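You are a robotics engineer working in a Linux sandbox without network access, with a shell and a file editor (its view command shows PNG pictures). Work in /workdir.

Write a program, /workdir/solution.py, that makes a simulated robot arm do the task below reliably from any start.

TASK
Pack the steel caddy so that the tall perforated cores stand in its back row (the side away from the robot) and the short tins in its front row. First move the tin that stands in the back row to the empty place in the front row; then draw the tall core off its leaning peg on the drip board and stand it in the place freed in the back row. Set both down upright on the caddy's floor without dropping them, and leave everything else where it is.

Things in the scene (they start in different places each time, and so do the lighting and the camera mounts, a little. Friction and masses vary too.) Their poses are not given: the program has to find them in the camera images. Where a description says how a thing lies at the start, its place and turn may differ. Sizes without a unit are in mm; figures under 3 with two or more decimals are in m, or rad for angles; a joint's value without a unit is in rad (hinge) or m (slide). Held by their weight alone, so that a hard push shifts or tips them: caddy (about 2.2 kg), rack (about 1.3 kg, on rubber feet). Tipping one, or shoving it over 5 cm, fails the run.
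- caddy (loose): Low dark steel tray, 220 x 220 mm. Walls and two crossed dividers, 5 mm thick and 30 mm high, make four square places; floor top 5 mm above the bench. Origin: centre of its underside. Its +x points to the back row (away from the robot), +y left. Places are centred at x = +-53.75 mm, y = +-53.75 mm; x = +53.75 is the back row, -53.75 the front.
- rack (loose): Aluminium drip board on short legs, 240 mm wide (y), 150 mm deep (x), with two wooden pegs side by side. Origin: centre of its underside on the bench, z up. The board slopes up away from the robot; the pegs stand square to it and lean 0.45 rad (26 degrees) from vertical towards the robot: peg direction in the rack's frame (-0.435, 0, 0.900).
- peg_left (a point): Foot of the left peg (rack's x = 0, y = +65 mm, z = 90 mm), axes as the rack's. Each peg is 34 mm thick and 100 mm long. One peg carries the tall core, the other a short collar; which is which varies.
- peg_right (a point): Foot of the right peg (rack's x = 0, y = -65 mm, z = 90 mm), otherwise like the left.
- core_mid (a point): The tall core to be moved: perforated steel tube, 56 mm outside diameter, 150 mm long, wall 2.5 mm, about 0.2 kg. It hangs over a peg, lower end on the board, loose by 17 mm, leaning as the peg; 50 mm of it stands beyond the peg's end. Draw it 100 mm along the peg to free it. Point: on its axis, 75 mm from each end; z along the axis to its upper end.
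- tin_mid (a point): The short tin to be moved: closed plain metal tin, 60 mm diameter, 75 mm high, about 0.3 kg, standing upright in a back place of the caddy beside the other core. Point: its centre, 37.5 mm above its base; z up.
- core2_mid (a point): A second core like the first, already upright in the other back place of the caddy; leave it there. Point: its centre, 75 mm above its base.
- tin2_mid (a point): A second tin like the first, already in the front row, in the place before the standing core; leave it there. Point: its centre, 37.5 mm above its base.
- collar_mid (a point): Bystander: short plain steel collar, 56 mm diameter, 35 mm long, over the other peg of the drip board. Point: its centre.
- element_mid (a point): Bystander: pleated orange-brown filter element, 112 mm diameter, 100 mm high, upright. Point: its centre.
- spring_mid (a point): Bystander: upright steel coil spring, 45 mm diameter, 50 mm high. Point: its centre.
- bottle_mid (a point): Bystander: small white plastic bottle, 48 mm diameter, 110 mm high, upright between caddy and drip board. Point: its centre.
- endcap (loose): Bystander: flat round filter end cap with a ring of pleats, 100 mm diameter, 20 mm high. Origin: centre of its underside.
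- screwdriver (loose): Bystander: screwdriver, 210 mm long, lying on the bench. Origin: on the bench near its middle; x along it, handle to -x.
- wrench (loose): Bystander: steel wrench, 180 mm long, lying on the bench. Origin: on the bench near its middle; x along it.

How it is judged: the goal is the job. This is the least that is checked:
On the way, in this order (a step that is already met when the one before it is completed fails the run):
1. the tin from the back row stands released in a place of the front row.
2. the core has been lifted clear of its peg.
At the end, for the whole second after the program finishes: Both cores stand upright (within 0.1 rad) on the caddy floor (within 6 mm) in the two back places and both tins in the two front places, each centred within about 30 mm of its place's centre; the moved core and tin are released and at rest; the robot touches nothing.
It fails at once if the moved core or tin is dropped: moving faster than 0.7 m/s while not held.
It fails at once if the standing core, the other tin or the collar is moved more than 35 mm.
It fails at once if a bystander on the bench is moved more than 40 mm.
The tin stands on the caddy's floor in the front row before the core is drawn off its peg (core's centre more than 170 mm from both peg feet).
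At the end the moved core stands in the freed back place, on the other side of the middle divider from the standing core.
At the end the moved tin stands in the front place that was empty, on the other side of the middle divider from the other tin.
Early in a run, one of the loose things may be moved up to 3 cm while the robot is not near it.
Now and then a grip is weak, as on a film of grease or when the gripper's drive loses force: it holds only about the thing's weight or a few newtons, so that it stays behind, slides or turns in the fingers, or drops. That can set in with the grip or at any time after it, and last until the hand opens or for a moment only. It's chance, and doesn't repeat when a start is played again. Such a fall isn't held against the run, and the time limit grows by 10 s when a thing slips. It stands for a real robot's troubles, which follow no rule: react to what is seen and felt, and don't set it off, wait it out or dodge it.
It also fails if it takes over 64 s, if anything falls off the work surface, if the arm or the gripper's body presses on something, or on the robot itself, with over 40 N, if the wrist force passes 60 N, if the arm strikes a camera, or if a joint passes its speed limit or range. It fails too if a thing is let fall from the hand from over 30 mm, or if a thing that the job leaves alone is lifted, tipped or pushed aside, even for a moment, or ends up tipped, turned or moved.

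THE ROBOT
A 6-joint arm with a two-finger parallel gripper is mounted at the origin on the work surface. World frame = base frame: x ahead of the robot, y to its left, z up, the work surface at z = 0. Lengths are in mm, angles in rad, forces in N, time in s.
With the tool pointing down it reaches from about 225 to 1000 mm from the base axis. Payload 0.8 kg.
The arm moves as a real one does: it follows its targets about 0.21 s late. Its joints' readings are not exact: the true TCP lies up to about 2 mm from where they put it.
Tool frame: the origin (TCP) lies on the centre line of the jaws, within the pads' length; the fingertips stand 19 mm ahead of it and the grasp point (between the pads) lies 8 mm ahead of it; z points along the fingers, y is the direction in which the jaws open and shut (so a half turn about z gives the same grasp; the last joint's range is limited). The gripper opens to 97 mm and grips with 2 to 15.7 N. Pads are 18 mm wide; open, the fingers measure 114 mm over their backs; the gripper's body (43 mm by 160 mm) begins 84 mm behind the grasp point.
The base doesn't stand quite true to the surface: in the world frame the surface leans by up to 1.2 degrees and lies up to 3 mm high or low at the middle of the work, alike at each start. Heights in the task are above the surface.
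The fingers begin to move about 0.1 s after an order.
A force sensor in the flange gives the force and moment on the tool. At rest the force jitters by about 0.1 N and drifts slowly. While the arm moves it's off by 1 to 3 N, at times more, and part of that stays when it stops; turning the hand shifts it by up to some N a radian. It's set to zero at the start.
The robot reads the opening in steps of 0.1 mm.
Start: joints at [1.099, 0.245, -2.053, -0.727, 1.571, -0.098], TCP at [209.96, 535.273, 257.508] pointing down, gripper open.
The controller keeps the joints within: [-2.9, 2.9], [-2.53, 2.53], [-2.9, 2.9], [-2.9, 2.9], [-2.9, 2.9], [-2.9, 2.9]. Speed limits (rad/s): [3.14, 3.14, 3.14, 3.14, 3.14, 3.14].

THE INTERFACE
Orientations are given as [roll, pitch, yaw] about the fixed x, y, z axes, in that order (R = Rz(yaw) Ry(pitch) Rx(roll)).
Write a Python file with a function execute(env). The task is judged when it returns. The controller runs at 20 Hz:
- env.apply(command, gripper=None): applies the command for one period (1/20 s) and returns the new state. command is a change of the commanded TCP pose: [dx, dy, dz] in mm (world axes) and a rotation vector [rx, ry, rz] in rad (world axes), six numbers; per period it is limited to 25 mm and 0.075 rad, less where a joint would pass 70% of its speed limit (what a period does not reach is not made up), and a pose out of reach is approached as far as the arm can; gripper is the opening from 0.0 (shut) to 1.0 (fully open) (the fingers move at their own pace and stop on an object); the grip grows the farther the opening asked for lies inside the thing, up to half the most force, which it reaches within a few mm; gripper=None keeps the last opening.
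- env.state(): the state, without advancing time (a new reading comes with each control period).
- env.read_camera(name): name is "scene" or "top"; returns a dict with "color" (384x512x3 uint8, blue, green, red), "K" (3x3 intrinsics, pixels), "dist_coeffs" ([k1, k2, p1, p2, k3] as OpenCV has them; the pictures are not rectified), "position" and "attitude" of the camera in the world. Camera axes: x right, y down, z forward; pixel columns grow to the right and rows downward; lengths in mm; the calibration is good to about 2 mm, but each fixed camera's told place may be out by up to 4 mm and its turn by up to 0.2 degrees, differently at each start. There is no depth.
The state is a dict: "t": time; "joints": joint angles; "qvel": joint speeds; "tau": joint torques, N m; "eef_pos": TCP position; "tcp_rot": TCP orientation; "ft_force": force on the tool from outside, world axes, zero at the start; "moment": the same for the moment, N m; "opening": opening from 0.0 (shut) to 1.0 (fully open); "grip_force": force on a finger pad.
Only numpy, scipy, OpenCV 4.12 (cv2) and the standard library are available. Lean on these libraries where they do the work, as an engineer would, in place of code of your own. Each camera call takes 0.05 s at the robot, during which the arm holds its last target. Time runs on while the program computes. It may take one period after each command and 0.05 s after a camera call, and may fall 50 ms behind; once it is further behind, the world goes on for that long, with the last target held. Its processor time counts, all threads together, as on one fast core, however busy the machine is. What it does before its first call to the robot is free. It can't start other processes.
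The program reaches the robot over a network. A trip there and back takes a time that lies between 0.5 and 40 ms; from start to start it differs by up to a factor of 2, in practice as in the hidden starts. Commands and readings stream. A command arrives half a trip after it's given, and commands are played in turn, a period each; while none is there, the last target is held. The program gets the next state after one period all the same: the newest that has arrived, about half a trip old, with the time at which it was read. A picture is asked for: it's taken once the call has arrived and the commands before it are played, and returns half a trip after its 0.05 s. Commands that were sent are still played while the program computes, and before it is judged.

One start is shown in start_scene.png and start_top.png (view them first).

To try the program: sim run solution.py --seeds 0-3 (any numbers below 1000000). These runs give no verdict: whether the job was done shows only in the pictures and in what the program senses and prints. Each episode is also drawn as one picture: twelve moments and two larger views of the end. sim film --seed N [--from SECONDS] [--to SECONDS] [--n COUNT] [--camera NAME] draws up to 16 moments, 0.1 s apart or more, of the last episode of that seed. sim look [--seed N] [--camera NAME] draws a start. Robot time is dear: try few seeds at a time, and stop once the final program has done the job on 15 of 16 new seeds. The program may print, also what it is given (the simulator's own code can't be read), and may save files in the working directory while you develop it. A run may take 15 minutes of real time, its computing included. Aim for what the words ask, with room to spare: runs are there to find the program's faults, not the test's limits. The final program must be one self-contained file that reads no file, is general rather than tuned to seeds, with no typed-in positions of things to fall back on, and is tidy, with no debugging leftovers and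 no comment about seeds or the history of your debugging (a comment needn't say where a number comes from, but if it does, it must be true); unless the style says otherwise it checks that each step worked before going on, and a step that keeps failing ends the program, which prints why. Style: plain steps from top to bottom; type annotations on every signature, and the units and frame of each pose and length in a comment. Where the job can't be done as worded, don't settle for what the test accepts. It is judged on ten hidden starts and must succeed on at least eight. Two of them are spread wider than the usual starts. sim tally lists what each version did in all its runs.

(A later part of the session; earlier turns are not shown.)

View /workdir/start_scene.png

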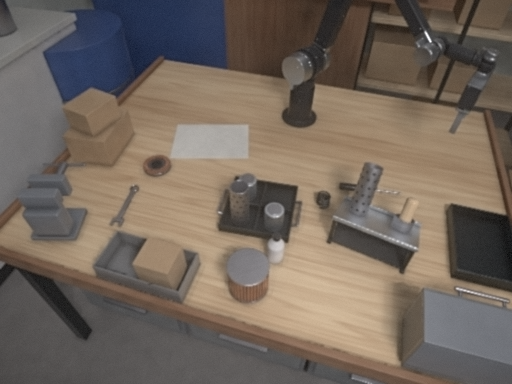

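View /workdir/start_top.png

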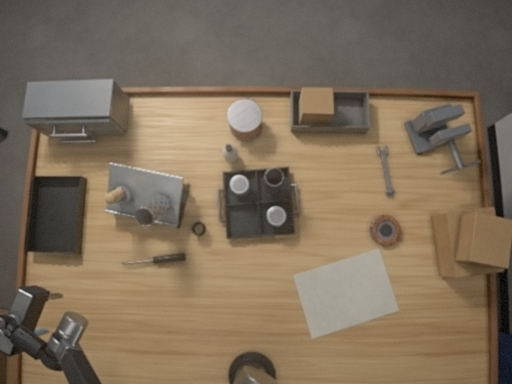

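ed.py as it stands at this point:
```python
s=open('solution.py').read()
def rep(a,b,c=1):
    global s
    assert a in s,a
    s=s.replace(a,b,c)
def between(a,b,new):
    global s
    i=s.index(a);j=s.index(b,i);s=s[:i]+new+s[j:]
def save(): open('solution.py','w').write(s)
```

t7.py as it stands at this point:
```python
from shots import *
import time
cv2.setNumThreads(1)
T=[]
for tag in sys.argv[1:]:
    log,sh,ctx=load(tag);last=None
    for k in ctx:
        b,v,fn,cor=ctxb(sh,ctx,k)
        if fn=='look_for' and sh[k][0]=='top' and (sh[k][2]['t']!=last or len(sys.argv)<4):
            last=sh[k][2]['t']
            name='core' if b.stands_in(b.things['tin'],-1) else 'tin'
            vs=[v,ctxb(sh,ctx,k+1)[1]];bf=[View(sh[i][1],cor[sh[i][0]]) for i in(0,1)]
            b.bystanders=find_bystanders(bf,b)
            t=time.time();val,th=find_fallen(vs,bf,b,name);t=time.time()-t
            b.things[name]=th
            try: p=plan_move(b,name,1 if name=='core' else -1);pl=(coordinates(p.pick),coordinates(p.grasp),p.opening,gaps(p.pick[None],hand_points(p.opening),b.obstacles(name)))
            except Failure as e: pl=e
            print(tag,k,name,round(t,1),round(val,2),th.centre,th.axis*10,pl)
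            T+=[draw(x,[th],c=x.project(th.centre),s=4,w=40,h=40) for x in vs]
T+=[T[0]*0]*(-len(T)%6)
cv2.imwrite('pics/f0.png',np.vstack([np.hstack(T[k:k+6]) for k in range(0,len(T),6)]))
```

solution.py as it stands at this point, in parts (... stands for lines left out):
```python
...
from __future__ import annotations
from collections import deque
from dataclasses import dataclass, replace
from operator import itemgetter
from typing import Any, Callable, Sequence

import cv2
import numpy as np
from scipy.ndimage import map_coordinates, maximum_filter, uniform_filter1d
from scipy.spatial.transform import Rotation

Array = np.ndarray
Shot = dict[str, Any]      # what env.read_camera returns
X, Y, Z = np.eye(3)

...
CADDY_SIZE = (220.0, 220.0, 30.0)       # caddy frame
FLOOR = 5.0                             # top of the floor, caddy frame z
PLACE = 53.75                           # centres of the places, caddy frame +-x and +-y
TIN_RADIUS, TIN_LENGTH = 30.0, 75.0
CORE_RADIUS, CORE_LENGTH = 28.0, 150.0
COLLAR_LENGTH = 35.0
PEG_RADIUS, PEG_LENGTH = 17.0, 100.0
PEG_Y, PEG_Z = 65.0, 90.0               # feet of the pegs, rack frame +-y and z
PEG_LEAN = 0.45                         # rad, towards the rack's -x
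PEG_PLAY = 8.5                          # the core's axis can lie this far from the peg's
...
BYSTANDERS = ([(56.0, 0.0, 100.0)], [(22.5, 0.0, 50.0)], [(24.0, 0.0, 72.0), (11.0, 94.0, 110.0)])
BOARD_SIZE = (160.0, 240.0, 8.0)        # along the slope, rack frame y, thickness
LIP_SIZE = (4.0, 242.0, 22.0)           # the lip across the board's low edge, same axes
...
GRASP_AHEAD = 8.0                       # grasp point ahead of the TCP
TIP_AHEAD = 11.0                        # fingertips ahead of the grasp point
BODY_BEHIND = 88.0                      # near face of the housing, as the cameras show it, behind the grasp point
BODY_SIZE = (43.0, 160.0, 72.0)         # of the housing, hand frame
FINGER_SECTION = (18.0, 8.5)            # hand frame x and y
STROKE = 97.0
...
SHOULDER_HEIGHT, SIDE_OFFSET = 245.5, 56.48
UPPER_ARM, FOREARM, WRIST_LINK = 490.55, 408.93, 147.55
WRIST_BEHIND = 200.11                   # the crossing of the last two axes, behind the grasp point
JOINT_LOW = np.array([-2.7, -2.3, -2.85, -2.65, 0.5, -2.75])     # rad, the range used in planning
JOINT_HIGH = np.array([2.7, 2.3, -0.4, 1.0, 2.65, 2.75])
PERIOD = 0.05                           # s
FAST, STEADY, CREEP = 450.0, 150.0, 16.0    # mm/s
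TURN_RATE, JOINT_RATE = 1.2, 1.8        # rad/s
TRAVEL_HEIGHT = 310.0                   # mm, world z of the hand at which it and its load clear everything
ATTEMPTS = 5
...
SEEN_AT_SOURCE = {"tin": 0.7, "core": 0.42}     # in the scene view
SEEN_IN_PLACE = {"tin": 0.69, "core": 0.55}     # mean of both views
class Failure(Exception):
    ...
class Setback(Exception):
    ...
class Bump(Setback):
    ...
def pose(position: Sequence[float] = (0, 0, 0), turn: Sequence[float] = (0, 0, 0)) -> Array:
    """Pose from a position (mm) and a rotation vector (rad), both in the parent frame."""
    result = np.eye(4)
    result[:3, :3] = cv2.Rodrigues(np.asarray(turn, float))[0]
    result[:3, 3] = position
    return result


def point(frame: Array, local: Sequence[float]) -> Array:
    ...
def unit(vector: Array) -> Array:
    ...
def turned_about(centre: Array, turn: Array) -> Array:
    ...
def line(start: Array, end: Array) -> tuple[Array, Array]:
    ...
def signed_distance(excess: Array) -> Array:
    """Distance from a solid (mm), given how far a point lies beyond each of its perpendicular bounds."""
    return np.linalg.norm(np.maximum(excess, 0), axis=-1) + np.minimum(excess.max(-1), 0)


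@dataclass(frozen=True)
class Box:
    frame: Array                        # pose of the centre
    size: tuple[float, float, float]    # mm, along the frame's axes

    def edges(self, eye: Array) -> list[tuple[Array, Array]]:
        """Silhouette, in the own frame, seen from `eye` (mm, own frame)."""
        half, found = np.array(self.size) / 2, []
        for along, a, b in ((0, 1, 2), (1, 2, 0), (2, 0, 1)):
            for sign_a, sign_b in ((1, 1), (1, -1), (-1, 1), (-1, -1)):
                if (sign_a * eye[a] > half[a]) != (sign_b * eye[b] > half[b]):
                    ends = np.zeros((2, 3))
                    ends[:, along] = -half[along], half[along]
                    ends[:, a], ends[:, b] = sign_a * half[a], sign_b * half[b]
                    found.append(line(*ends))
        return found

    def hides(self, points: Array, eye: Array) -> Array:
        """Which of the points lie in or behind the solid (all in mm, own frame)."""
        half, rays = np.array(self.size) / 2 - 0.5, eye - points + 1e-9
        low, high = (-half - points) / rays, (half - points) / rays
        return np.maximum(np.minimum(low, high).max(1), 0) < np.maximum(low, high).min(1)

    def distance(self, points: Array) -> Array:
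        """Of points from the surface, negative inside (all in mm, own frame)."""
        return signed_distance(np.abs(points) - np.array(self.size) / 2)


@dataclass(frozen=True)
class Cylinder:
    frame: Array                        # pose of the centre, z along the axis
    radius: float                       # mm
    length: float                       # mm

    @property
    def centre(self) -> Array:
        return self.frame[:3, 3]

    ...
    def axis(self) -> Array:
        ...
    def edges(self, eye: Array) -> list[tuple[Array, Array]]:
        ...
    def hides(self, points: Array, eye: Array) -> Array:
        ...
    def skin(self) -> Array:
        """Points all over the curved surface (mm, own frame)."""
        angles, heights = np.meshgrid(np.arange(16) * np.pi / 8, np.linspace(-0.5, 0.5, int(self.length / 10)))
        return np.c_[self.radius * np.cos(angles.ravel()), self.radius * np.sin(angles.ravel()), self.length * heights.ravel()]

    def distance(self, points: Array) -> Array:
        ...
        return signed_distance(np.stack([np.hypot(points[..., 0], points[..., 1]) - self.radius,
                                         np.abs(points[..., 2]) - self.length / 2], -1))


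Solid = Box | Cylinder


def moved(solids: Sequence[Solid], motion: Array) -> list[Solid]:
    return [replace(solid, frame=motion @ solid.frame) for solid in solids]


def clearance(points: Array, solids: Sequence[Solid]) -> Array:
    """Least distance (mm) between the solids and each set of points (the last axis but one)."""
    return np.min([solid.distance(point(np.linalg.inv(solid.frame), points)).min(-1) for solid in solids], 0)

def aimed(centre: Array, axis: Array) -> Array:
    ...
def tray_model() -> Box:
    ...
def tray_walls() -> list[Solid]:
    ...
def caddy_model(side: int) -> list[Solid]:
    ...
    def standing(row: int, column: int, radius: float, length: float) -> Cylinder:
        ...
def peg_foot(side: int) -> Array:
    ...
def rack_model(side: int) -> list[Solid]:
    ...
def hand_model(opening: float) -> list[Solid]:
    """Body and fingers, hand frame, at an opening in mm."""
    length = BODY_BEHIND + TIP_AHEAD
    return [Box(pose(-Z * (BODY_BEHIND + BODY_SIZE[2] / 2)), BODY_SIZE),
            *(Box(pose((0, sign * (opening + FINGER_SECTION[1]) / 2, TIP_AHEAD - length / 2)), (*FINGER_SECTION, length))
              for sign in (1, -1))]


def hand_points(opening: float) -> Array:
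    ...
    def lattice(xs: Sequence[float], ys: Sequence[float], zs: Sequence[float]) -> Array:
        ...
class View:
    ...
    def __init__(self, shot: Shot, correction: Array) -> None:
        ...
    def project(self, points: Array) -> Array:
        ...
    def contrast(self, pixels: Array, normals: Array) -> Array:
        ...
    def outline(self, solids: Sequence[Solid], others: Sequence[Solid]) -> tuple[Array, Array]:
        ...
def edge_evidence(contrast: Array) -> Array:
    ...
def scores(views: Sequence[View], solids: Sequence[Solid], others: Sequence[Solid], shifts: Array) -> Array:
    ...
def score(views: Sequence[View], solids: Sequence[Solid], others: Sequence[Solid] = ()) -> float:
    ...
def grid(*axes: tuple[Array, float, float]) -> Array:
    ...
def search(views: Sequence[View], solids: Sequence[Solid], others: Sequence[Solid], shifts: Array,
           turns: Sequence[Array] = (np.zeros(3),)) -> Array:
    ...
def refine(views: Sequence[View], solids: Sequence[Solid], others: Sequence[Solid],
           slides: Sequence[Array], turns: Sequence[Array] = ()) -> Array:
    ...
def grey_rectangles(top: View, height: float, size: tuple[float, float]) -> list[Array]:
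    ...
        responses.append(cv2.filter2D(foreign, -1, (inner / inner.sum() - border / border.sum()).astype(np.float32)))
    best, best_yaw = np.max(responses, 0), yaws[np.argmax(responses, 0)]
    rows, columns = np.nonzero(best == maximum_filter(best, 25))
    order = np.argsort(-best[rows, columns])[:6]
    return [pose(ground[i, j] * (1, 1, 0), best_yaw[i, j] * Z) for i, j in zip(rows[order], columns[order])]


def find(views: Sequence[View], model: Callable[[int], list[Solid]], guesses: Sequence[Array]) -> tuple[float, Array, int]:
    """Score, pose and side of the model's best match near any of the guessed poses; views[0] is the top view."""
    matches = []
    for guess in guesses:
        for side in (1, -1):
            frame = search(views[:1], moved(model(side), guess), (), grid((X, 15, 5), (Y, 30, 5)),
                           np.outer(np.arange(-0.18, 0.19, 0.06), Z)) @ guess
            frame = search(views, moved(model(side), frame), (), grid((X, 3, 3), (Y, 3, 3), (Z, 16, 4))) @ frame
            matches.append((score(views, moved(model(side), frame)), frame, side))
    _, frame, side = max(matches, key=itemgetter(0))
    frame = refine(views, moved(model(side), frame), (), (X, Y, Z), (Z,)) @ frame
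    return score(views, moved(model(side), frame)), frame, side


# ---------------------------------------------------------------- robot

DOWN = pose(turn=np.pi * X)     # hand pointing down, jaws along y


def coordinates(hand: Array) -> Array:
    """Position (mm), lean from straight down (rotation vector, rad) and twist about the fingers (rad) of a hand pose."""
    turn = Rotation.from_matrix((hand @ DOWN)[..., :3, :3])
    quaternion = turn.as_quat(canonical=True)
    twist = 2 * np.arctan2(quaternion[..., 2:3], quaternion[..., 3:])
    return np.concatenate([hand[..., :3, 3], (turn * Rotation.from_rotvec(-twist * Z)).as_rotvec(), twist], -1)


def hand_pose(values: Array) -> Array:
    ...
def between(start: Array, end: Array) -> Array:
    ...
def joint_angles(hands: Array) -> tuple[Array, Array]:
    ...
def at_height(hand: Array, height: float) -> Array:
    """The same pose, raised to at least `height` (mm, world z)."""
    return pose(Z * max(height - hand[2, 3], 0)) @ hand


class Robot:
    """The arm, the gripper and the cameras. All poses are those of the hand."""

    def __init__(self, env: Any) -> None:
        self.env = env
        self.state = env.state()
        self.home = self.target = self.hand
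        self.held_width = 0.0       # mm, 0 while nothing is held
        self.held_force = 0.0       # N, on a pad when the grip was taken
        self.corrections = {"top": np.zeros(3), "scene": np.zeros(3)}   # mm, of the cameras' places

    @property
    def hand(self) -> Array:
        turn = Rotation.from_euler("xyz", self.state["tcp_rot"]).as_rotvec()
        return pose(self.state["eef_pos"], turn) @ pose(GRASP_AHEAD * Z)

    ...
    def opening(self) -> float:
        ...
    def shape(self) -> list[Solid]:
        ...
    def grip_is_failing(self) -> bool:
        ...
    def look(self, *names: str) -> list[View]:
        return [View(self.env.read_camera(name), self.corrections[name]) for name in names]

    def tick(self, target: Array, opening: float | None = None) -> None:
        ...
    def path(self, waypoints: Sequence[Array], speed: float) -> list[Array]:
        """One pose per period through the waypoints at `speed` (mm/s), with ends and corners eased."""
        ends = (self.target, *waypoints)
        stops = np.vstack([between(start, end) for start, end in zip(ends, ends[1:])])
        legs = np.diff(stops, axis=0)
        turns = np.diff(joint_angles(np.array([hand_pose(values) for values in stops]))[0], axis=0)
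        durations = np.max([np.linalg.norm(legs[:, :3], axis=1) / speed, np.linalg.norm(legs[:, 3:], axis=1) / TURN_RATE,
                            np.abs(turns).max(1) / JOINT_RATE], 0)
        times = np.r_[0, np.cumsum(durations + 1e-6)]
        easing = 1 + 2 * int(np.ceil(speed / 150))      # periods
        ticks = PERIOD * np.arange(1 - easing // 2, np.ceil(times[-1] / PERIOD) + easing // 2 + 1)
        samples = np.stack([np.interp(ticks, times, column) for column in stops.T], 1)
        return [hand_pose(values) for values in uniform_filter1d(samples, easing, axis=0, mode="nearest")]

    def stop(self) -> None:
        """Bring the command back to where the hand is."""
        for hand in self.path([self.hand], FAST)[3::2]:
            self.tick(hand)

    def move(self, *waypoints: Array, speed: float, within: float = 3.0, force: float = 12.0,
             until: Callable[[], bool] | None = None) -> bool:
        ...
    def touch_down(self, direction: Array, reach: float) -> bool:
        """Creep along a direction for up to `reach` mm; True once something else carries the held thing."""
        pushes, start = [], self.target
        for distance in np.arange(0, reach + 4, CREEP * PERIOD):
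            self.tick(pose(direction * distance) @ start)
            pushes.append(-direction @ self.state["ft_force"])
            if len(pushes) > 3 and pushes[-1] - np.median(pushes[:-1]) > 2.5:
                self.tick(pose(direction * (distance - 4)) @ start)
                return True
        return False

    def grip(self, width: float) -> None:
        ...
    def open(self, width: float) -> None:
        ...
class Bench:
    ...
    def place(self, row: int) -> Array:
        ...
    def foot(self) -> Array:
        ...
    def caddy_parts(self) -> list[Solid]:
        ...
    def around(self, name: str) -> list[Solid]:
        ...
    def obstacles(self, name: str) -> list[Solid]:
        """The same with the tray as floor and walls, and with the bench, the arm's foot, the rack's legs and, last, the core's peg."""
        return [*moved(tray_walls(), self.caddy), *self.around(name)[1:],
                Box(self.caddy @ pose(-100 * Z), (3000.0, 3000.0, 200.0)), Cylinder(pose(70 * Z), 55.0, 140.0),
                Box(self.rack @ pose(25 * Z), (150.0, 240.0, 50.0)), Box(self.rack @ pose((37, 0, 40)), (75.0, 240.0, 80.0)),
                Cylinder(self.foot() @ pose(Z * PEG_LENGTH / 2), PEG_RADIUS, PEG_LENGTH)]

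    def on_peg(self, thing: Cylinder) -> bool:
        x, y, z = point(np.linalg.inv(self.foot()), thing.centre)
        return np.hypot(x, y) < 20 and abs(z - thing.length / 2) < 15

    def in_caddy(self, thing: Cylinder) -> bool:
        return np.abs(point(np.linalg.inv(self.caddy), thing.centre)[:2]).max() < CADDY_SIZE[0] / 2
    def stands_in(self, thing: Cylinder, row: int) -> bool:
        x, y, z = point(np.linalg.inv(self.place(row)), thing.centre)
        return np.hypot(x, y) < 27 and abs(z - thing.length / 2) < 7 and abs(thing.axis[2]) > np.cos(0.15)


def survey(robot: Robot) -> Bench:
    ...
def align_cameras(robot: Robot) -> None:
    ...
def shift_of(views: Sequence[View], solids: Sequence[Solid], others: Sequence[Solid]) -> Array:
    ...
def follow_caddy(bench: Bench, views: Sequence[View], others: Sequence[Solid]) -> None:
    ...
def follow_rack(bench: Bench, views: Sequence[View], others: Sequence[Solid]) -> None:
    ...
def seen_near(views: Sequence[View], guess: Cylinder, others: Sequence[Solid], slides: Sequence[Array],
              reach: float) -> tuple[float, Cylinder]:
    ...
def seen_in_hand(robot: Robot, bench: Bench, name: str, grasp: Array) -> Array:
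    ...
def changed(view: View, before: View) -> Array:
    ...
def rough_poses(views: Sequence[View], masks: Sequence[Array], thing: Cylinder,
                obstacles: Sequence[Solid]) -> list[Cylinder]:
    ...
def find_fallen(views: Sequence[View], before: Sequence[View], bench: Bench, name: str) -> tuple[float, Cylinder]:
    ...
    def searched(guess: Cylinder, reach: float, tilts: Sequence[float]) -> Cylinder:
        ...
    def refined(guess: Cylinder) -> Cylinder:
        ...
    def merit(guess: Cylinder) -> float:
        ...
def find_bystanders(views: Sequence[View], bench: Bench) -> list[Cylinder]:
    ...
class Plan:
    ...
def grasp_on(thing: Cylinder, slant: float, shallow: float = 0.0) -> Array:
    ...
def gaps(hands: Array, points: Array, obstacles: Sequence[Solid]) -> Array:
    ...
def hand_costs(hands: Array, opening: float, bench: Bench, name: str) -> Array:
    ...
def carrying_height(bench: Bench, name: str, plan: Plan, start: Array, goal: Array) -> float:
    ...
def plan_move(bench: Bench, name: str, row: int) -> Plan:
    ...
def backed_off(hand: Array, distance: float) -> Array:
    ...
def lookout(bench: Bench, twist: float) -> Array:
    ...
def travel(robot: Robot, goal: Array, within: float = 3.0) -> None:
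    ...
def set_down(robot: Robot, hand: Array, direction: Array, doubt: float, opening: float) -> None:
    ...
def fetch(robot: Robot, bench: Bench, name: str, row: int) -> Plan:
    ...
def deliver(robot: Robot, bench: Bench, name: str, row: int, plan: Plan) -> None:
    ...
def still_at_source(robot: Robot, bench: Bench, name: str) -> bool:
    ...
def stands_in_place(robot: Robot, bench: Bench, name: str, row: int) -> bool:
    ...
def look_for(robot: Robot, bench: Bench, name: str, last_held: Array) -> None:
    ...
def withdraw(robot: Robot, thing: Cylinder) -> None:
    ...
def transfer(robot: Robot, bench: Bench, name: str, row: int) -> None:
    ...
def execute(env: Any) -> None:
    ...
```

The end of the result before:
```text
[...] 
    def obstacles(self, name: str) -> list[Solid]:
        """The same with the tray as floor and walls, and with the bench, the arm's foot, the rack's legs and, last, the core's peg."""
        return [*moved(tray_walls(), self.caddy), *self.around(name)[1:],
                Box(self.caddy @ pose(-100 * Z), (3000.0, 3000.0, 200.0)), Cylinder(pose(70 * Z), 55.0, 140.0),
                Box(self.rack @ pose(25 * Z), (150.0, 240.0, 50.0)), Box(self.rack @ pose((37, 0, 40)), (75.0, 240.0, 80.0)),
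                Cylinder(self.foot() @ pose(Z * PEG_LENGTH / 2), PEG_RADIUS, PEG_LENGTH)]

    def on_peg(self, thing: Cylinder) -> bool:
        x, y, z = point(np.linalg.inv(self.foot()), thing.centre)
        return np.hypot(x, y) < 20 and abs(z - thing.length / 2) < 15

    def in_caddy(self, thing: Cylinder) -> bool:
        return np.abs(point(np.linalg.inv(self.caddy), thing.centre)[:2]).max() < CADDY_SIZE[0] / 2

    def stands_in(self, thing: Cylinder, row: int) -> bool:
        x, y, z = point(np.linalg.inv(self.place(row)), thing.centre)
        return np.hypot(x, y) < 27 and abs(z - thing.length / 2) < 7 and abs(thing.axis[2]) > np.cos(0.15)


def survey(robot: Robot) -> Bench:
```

```bash
cd /workdir; python3 - <<'E'
from ed import *
rep("        return np.c_[self.radius * np.cos(angles.ravel()), self.radius * np.sin(angles.ravel()), self.length * heights.ravel()]",
"""        coordinates = self.radius * np.cos(angles), self.radius * np.sin(angles), self.length * heights
        return np.stack(coordinates, -1).reshape(-1, 3)""".replace("coordinates","xyz"))
rep("""    length = BODY_BEHIND + TIP_AHEAD
""","""    length, offset = BODY_BEHIND + TIP_AHEAD, (opening + FINGER_SECTION[1]) / 2
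""")
rep("""sign * (opening + FINGER_SECTION[1]) / 2, TIP_AHEAD - length / 2)), (*FINGER_SECTION, length))
              for sign in (1, -1))]""","""sign * offset, TIP_AHEAD - length / 2)), (*FINGER_SECTION, length)) for sign in (1, -1))]""")
rep("list[Solid]], guesses: Sequence[Array]) ->","list[Solid]],\n         guesses: Sequence[Array]) ->")
rep("Position (mm), lean from straight down (rotation vector, rad) and twist about the fingers (rad) of a hand pose.","A hand pose as position (mm), lean from straight down (rotation vector) and twist about the fingers (rad).")
rep("""/ speed, np.linalg.norm(legs[:, 3:], axis=1) / TURN_RATE,
""","""/ speed,
                            np.linalg.norm(legs[:, 3:], axis=1) / TURN_RATE,
""")
between('        """The same with the tray as floor','    def on_peg','''        """Everything known that the hand and the named thing can run into (sizes in mm), the core's peg last."""
        surface = Box(self.caddy @ pose(-100 * Z), (3000.0, 3000.0, 200.0))
        arm_foot = Cylinder(pose(70 * Z), 55.0, 140.0)
        under_board = moved([Box(pose(25 * Z), (150.0, 240.0, 50.0)), Box(pose((37, 0, 40)), (75.0, 240.0, 80.0))],
                            self.rack)
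        peg = Cylinder(self.foot() @ pose(Z * PEG_LENGTH / 2), PEG_RADIUS, PEG_LENGTH)
        return [*moved(tray_walls(), self.caddy), *self.around(name)[1:], surface, arm_foot, *under_board, peg]

''')
for a in ("np.linalg.inv(self.foot()), thing.centre)\n","np.linalg.inv(self.place(row)), thing.centre)\n"):
    rep("x, y, z = point("+a,"x, y, z = point("+a[:-1]+("     # mm, peg frame\n" if 'foot' in a else "     # mm, place frame\n"))
rep("""        for hand in self.path([self.hand], FAST)[3::2]:
            self.tick(hand)
""","""        start, end = coordinates(self.target), coordinates(self.hand)
        periods = max(np.linalg.norm((end - start)[:3]) / FAST, np.linalg.norm((end - start)[3:]) / TURN_RATE) / PERIOD
        for values in np.linspace(start, end, int(periods) + 2)[1:]:
            self.tick(hand_pose(values))
""")
rep("""        return [View(self.env.read_camera(name), self.corrections[name]) for name in names]
""","""        shots = [self.env.read_camera(name) for name in names]
        self.state = self.env.state()
        return [View(shot, self.corrections[name]) for name, shot in zip(names, shots)]
""")
rep("        pushes, start = [], self.target\n","        pushes, start = [], self.target     # N against the direction; the hand trails its command by about 4 mm\n")
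rep("        self.home = self.target = self.hand\n","        self.home = self.target = self.hand     # start pose; last commanded pose\n")
rep('''def moved(solids: Sequence[Solid], motion: Array) -> list[Solid]:
''','''def moved(solids: Sequence[Solid], motion: Array) -> list[Solid]:
    """The solids after a motion (a pose, in the frame they are given in)."""
''')
rep('''    def hand(self) -> Array:
''','''    def hand(self) -> Array:
        """Measured pose."""
''')
rep('''    def centre(self) -> Array:
''','''    def centre(self) -> Array:
        """In mm."""
''')
rep("cv2.Rodrigues(np.asarray(turn, float))[0]","cv2.Rodrigues(np.array(turn, float))[0]")
save()
E
awk 'length>120{print FILENAME":"FNR": "$0}' solution.py
cat > t14.py <<'E'
from solution import *
import itertools,ast
bad=0;n=0;Q=[]
for cx,cy,cyaw,col in itertools.product((370,560,750),(-380,30),(-.55,0,.55),(1,-1)):
    for rx,ry,ryaw in ((420,300,.5),(420,290,-.5),(750,450,-.5),(750,300,.5)):
        C=pose((cx,cy,0),cyaw*Z);R=pose((rx,ry+max(cy,0)*2,0),ryaw*Z)
        b=Bench(C,col,R,col,{'tin':moved(caddy_model(col),C)[1],'core':moved(rack_model(col),R)[1]},[],[]);n+=1
        try:
            p=plan_move(b,'tin',-1);b.things['tin']=Cylinder(b.place(-1)@pose(37.5*Z),30,75);q=plan_move(b,'core',1)
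            H=np.array([p.pick,b.place(-1)@pose(37.5*Z,p.roll*Z)@p.grasp,q.pick,pose(q.lift)@q.pick,lookout(b,0),lookout(b,np.pi/2),b.place(1)@pose(75*Z,q.roll*Z)@q.grasp])
            Q.append(joint_angles(H)[0])
            if abs(p.grasp[2,2]+1)>1e-3: print('slant',cx,cy,cyaw,col)
        except Failure as e: bad+=1;print(cx,cy,cyaw,col,e)
Q=np.vstack(Q);print(n,bad,Q.min(0).round(2),Q.max(0).round(2))
for f in ast.walk(ast.parse(open('solution.py').read())):
    if isinstance(f,ast.FunctionDef) and (f.returns is None or any(a.annotation is None and a.arg!='self' for a in f.args.args+f.args.kwonlyargs)): print('untyped',f.name)
E
python3 t14.py && sim run solution.py --seeds 200-207 | sed 's/  peaks (.*limit)://' | grep -v printed
```

```text
slant 370 30 -0.55 -1
slant 370 30 -0.55 -1
slant 370 30 -0.55 -1
slant 370 30 -0.55 -1
slant 370 30 0.55 1
slant 370 30 0.55 1
slant 370 30 0.55 1
slant 370 30 0.55 1
144 0 [-1.05 -0.09 -2.82 -1.91  1.13 -2.74] [ 0.94  1.06 -1.05 -0.48  1.9   1.42]
seed 200: ran (29.52 s, 2.03 s of it while the program computed)
 {'wrist_N': 10.55, 'joint_speed': 0.58}
    15.8 s: the tin stands in its place.
    28.1 s: the core stands in its place.
    The caddy is packed.
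seed 201: ran (27.08 s, 1.63 s of it while the program computed)
 {'wrist_N': 9.33, 'joint_speed': 0.5}
    14.8 s: the tin stands in its place.
    25.6 s: the core stands in its place.
    The caddy is packed.
seed 202: ran (27.66 s, 1.76 s of it while the program computed)
 {'wrist_N': 13.92, 'joint_speed': 0.5}
    15.2 s: the tin stands in its place.
    26.2 s: the core stands in its place.
    The caddy is packed.
seed 203: ran (27.67 s, 1.49 s of it while the program computed)
 {'wrist_N': 10.68, 'joint_speed': 0.57}
    14.7 s: the tin stands in its place.
    26.2 s: the core stands in its place.
    The caddy is packed.
seed 204: ran (28.26 s, 1.85 s of it while the program computed)
 {'wrist_N': 9.6, 'joint_speed': 0.57}
    15.0 s: the tin stands in its place.
    26.8 s: the core stands in its place.
    The caddy is packed.
seed 205: ran (31.07 s, 2.02 s of it while the program computed)
 {'wrist_N': 8.57, 'joint_speed': 0.58}
    16.3 s: the tin stands in its place.
    29.6 s: the core stands in its place.
    The caddy is packed.
seed 206: ran (27.67 s, 1.83 s of it while the program computed)
 {'wrist_N': 10.53, 'joint_speed': 0.57}
    14.8 s: the tin stands in its place.
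    26.2 s: the core stands in its place.
    The caddy is packed.
seed 207: ran (28.46 s, 1.75 s of it while the program computed)
 {'wrist_N': 11.75, 'joint_speed': 0.56}
    15.2 s: the tin stands in its place.
    27.0 s: the core stands in its place.
    The caddy is packed.
seed 200 drawn, picture: /workdir/pics/film_45_200.png
seed 201 drawn, picture: /workdir/pics/film_45_201.png
seed 202 drawn, picture: /workdir/pics/film_45_202.png
seed 203 drawn, picture: /workdir/pics/film_45_203.png
seed 204 drawn, picture: /workdir/pics/film_45_204.png
seed 205 drawn, picture: /workdir/pics/film_45_205.png
seed 206 drawn, picture: /workdir/pics/film_45_206.png
seed 207 drawn, picture: /workdir/pics/film_45_207.png
8 run
```

```bash
cd /workdir; sim run solution.py --seeds 208-215 | sed 's/  peaks (.*limit)://' | grep -v printed; python3 - <<'E'
import cv2,glob,numpy as np
T=[]
for s in range(200,216):
    im=cv2.imread(sorted(glob.glob(f'/workdir/pics/film_*_{s}.png'))[-1])
    a=cv2.resize(im[50:200,50:270],(293,200));b=im[675+170:675+370,600+130:600+490]
    t=np.hstack([a,b]);cv2.putText(t,str(s),(3,15),0,.6,(0,255,255),2);T.append(t)
T+=[T[0]*0]*2
cv2.imwrite('/workdir/pics/ends.png',np.vstack([np.hstack(T[k:k+3]) for k in range(0,18,3)]))
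E
sim tally
```

View /workdir/pics/ends.png

```text
seed 208: ran (27.42 s, 1.89 s of it while the program computed)
 {'wrist_N': 16.99, 'joint_speed': 0.5}
    15.2 s: the tin stands in its place.
    26.0 s: the core stands in its place.
    The caddy is packed.
seed 209: ran (27.65 s, 1.86 s of it while the program computed)
 {'wrist_N': 9.87, 'joint_speed': 0.53}
    14.9 s: the tin stands in its place.
    26.2 s: the core stands in its place.
    The caddy is packed.
seed 210: ran (26.01 s, 1.82 s of it while the program computed)
 {'wrist_N': 13.21, 'joint_speed': 0.47}
    14.4 s: the tin stands in its place.
    24.6 s: the core stands in its place.
    The caddy is packed.
seed 211: ran (33.83 s, 1.89 s of it while the program computed)
 {'wrist_N': 10.84, 'joint_speed': 0.57}
    9.5 s, tin: it slipped out of the fingers.
    20.3 s: the tin stands in its place.
    32.4 s: the core stands in its place.
    The caddy is packed.
seed 212: ran (32.4 s, 1.88 s of it while the program computed)
 {'wrist_N': 10.1, 'joint_speed': 0.46}
    9.3 s, tin: it slipped out of the fingers.
    19.8 s: the tin stands in its place.
    30.9 s: the core stands in its place.
    The caddy is packed.
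seed 213: ran (27.64 s, 1.5 s of it while the program computed)
 {'wrist_N': 12.37, 'joint_speed': 0.52}
    15.0 s: the tin stands in its place.
    26.2 s: the core stands in its place.
    The caddy is packed.
seed 214: ran (28.49 s, 1.71 s of it while the program computed)
 {'wrist_N': 14.76, 'joint_speed': 0.53}
    15.6 s: the tin stands in its place.
    27.0 s: the core stands in its place.
    The caddy is packed.
seed 215: ran (28.52 s, 1.48 s of it while the program computed)
 {'wrist_N': 10.45, 'joint_speed': 0.55}
    15.3 s: the tin stands in its place.
    27.0 s: the core stands in its place.
    The caddy is packed.
seed 208 drawn, picture: /workdir/pics/film_53_208.png
seed 209 drawn, picture: /workdir/pics/film_53_209.png
seed 210 drawn, picture: /workdir/pics/film_53_210.png
seed 211 drawn, picture: /workdir/pics/film_53_211.png
seed 212 drawn, picture: /workdir/pics/film_53_212.png
seed 213 drawn, picture: /workdir/pics/film_53_213.png
seed 214 drawn, picture: /workdir/pics/film_53_214.png
seed 215 drawn, picture: /workdir/pics/film_53_215.png
8 run
version 1, cap.py: 2 runs, on seeds 0-1; peak wrist force 0 N, highest fall 0 mm, largest shift of a thing to be left alone 0 mm
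version 2, cap.py: 14 runs, on seeds 2-15; peak wrist force 0 N, highest fall 0 mm, largest shift of a thing to be left alone 0 mm
version 3, x1.py: 1 runs, on seeds 2; peak wrist force 20 N, highest fall 0 mm, largest shift of a thing to be left alone 0 mm
version 4, dev.py: 4 runs, on seeds 0-3; peak wrist force 14 N, highest fall 0 mm, largest shift of a thing to be left alone 0 mm
version 5, devf.py: 2 runs, on seeds 4-5; peak wrist force 5 N, highest fall 7 mm, largest shift of a thing to be left alone 0 mm
version 6, devf.py: 3 runs, on seeds 5-7; peak wrist force 10 N, highest fall 154 mm, largest shift of a thing to be left alone 37 mm
version 7, dev.py: 8 runs, on seeds 100-107; peak wrist force 16 N, highest fall 0 mm, largest shift of a thing to be left alone 0 mm
version 8, devf.py: 3 runs, on seeds 8-10; peak wrist force 13 N, highest fall 142 mm, largest shift of a thing to be left alone 14 mm
version 9, solution.py as it stands: 16 runs, on seeds 200-215; peak wrist force 17 N, highest fall 0 mm, largest shift of a thing to be left alone 0 mm
```

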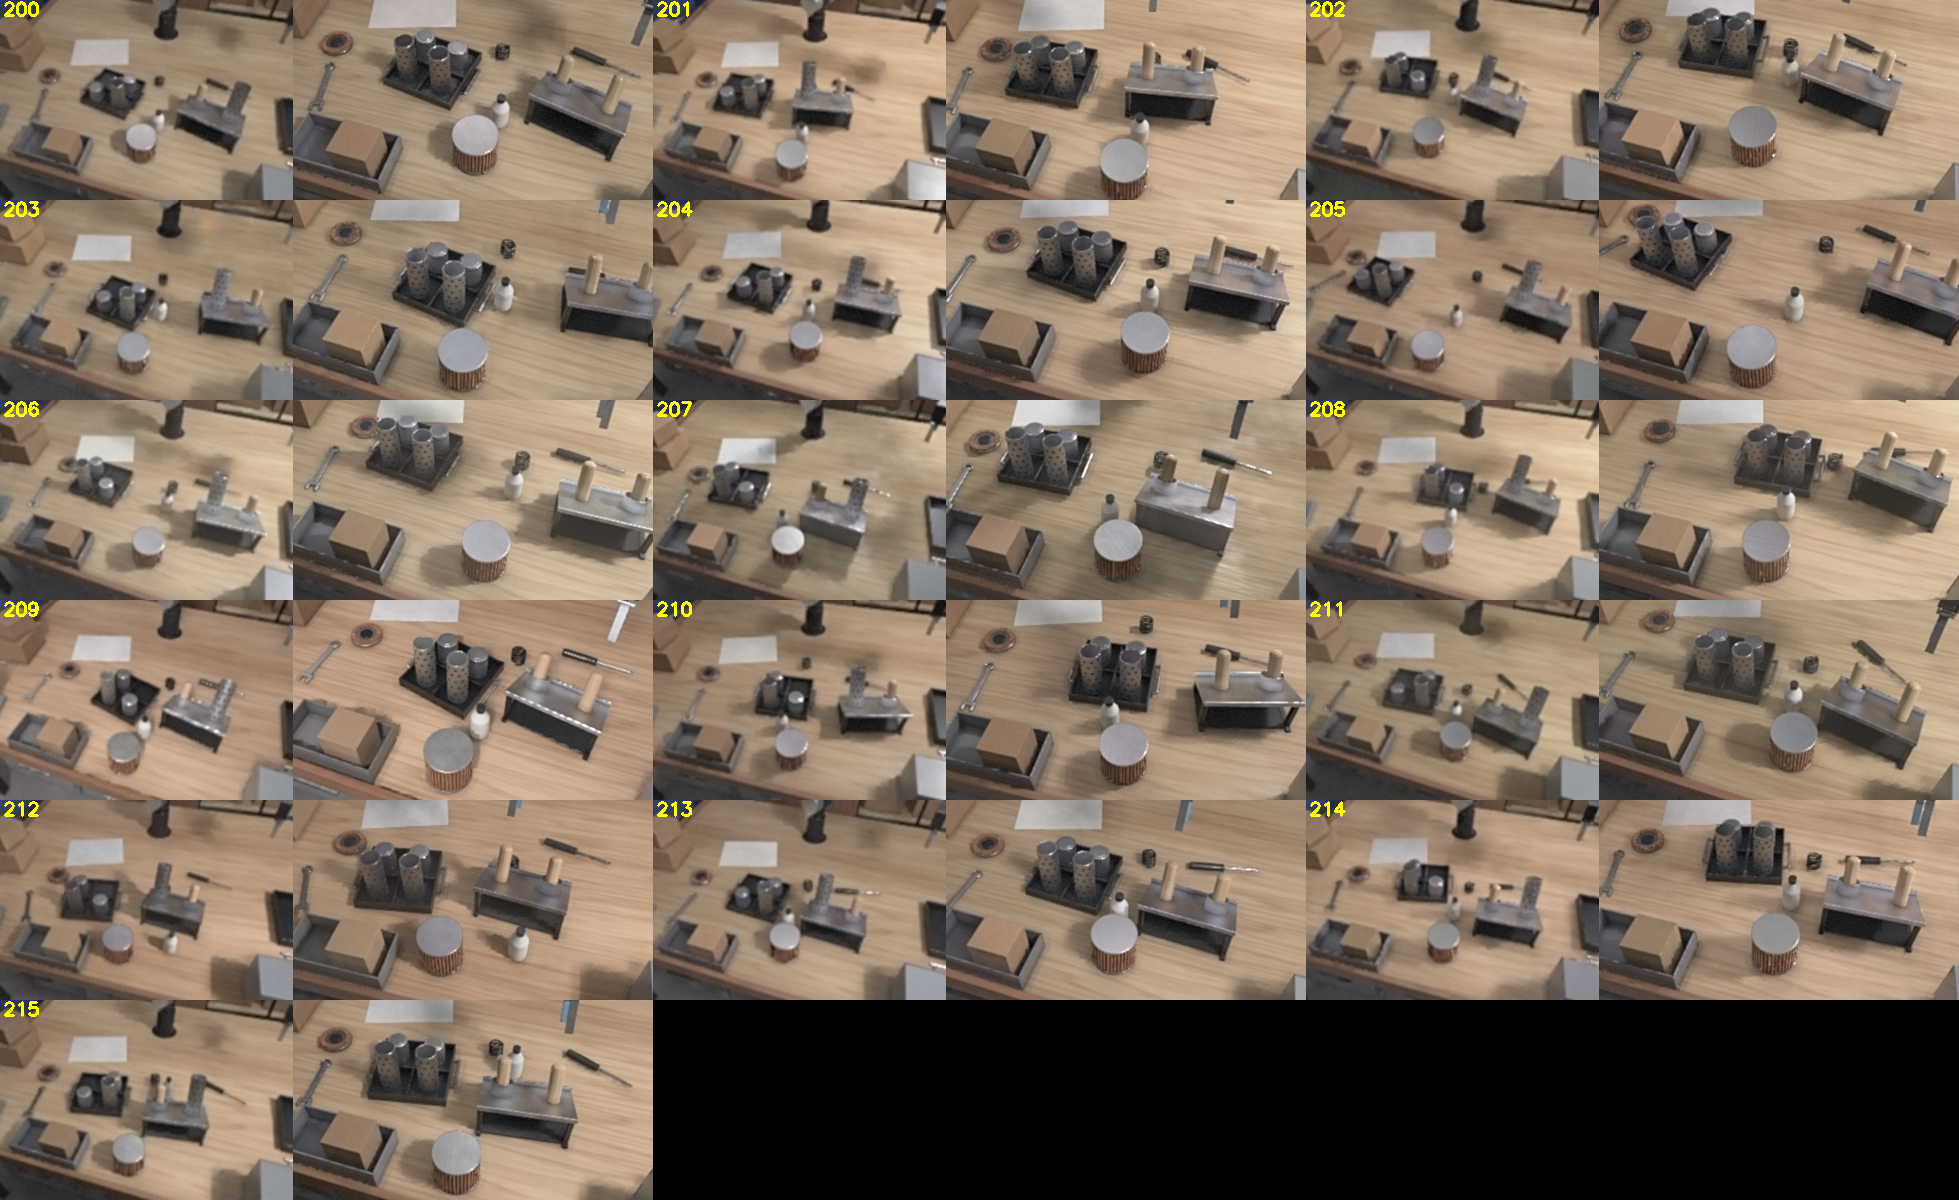

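```bash
cd /workdir; OPENBLAS_NUM_THREADS=1 python3 t7.py 365477 353760 392416 | cut -c1-90; grep -n -i "seed\|pickle\|open(" solution.py | grep -v "robot.open\|def open"; sim tally | tail -1
```

```text
365477 9 tin 9.3 1.03 [ 495.8 -238.7   51.2] [-8.4  1.2  5.3] (array([ 485.3, -237.2,   57
365477 22 core 10.6 1.08 [450.    3.6  26.6] [-5.6 -8.3  0.2] (array([440.5, -10.5,  26.9,
353760 9 tin 8.4 1.01 [547.8 -11.2  61.4] [-8.5  1.   5.2] (array([537.2,  -9.9,  67.8,  -
353760 22 core 10.5 0.85 [787.8 -86.6  34.6] [-7.4 -6.7  0. ] (array([800.4, -75.2,  34.5,
392416 18 core 9.9 0.96 [ 588.  -171.9   48.3] [-5.7 -8.   1.8] (array([ 597.7, -158.3,   
version 9, solution.py as it stands: 16 runs, on seeds 200-215; peak wrist force 17 N, highest fall 0 mm, largest shift of a thing to be left alone 0 mm
```

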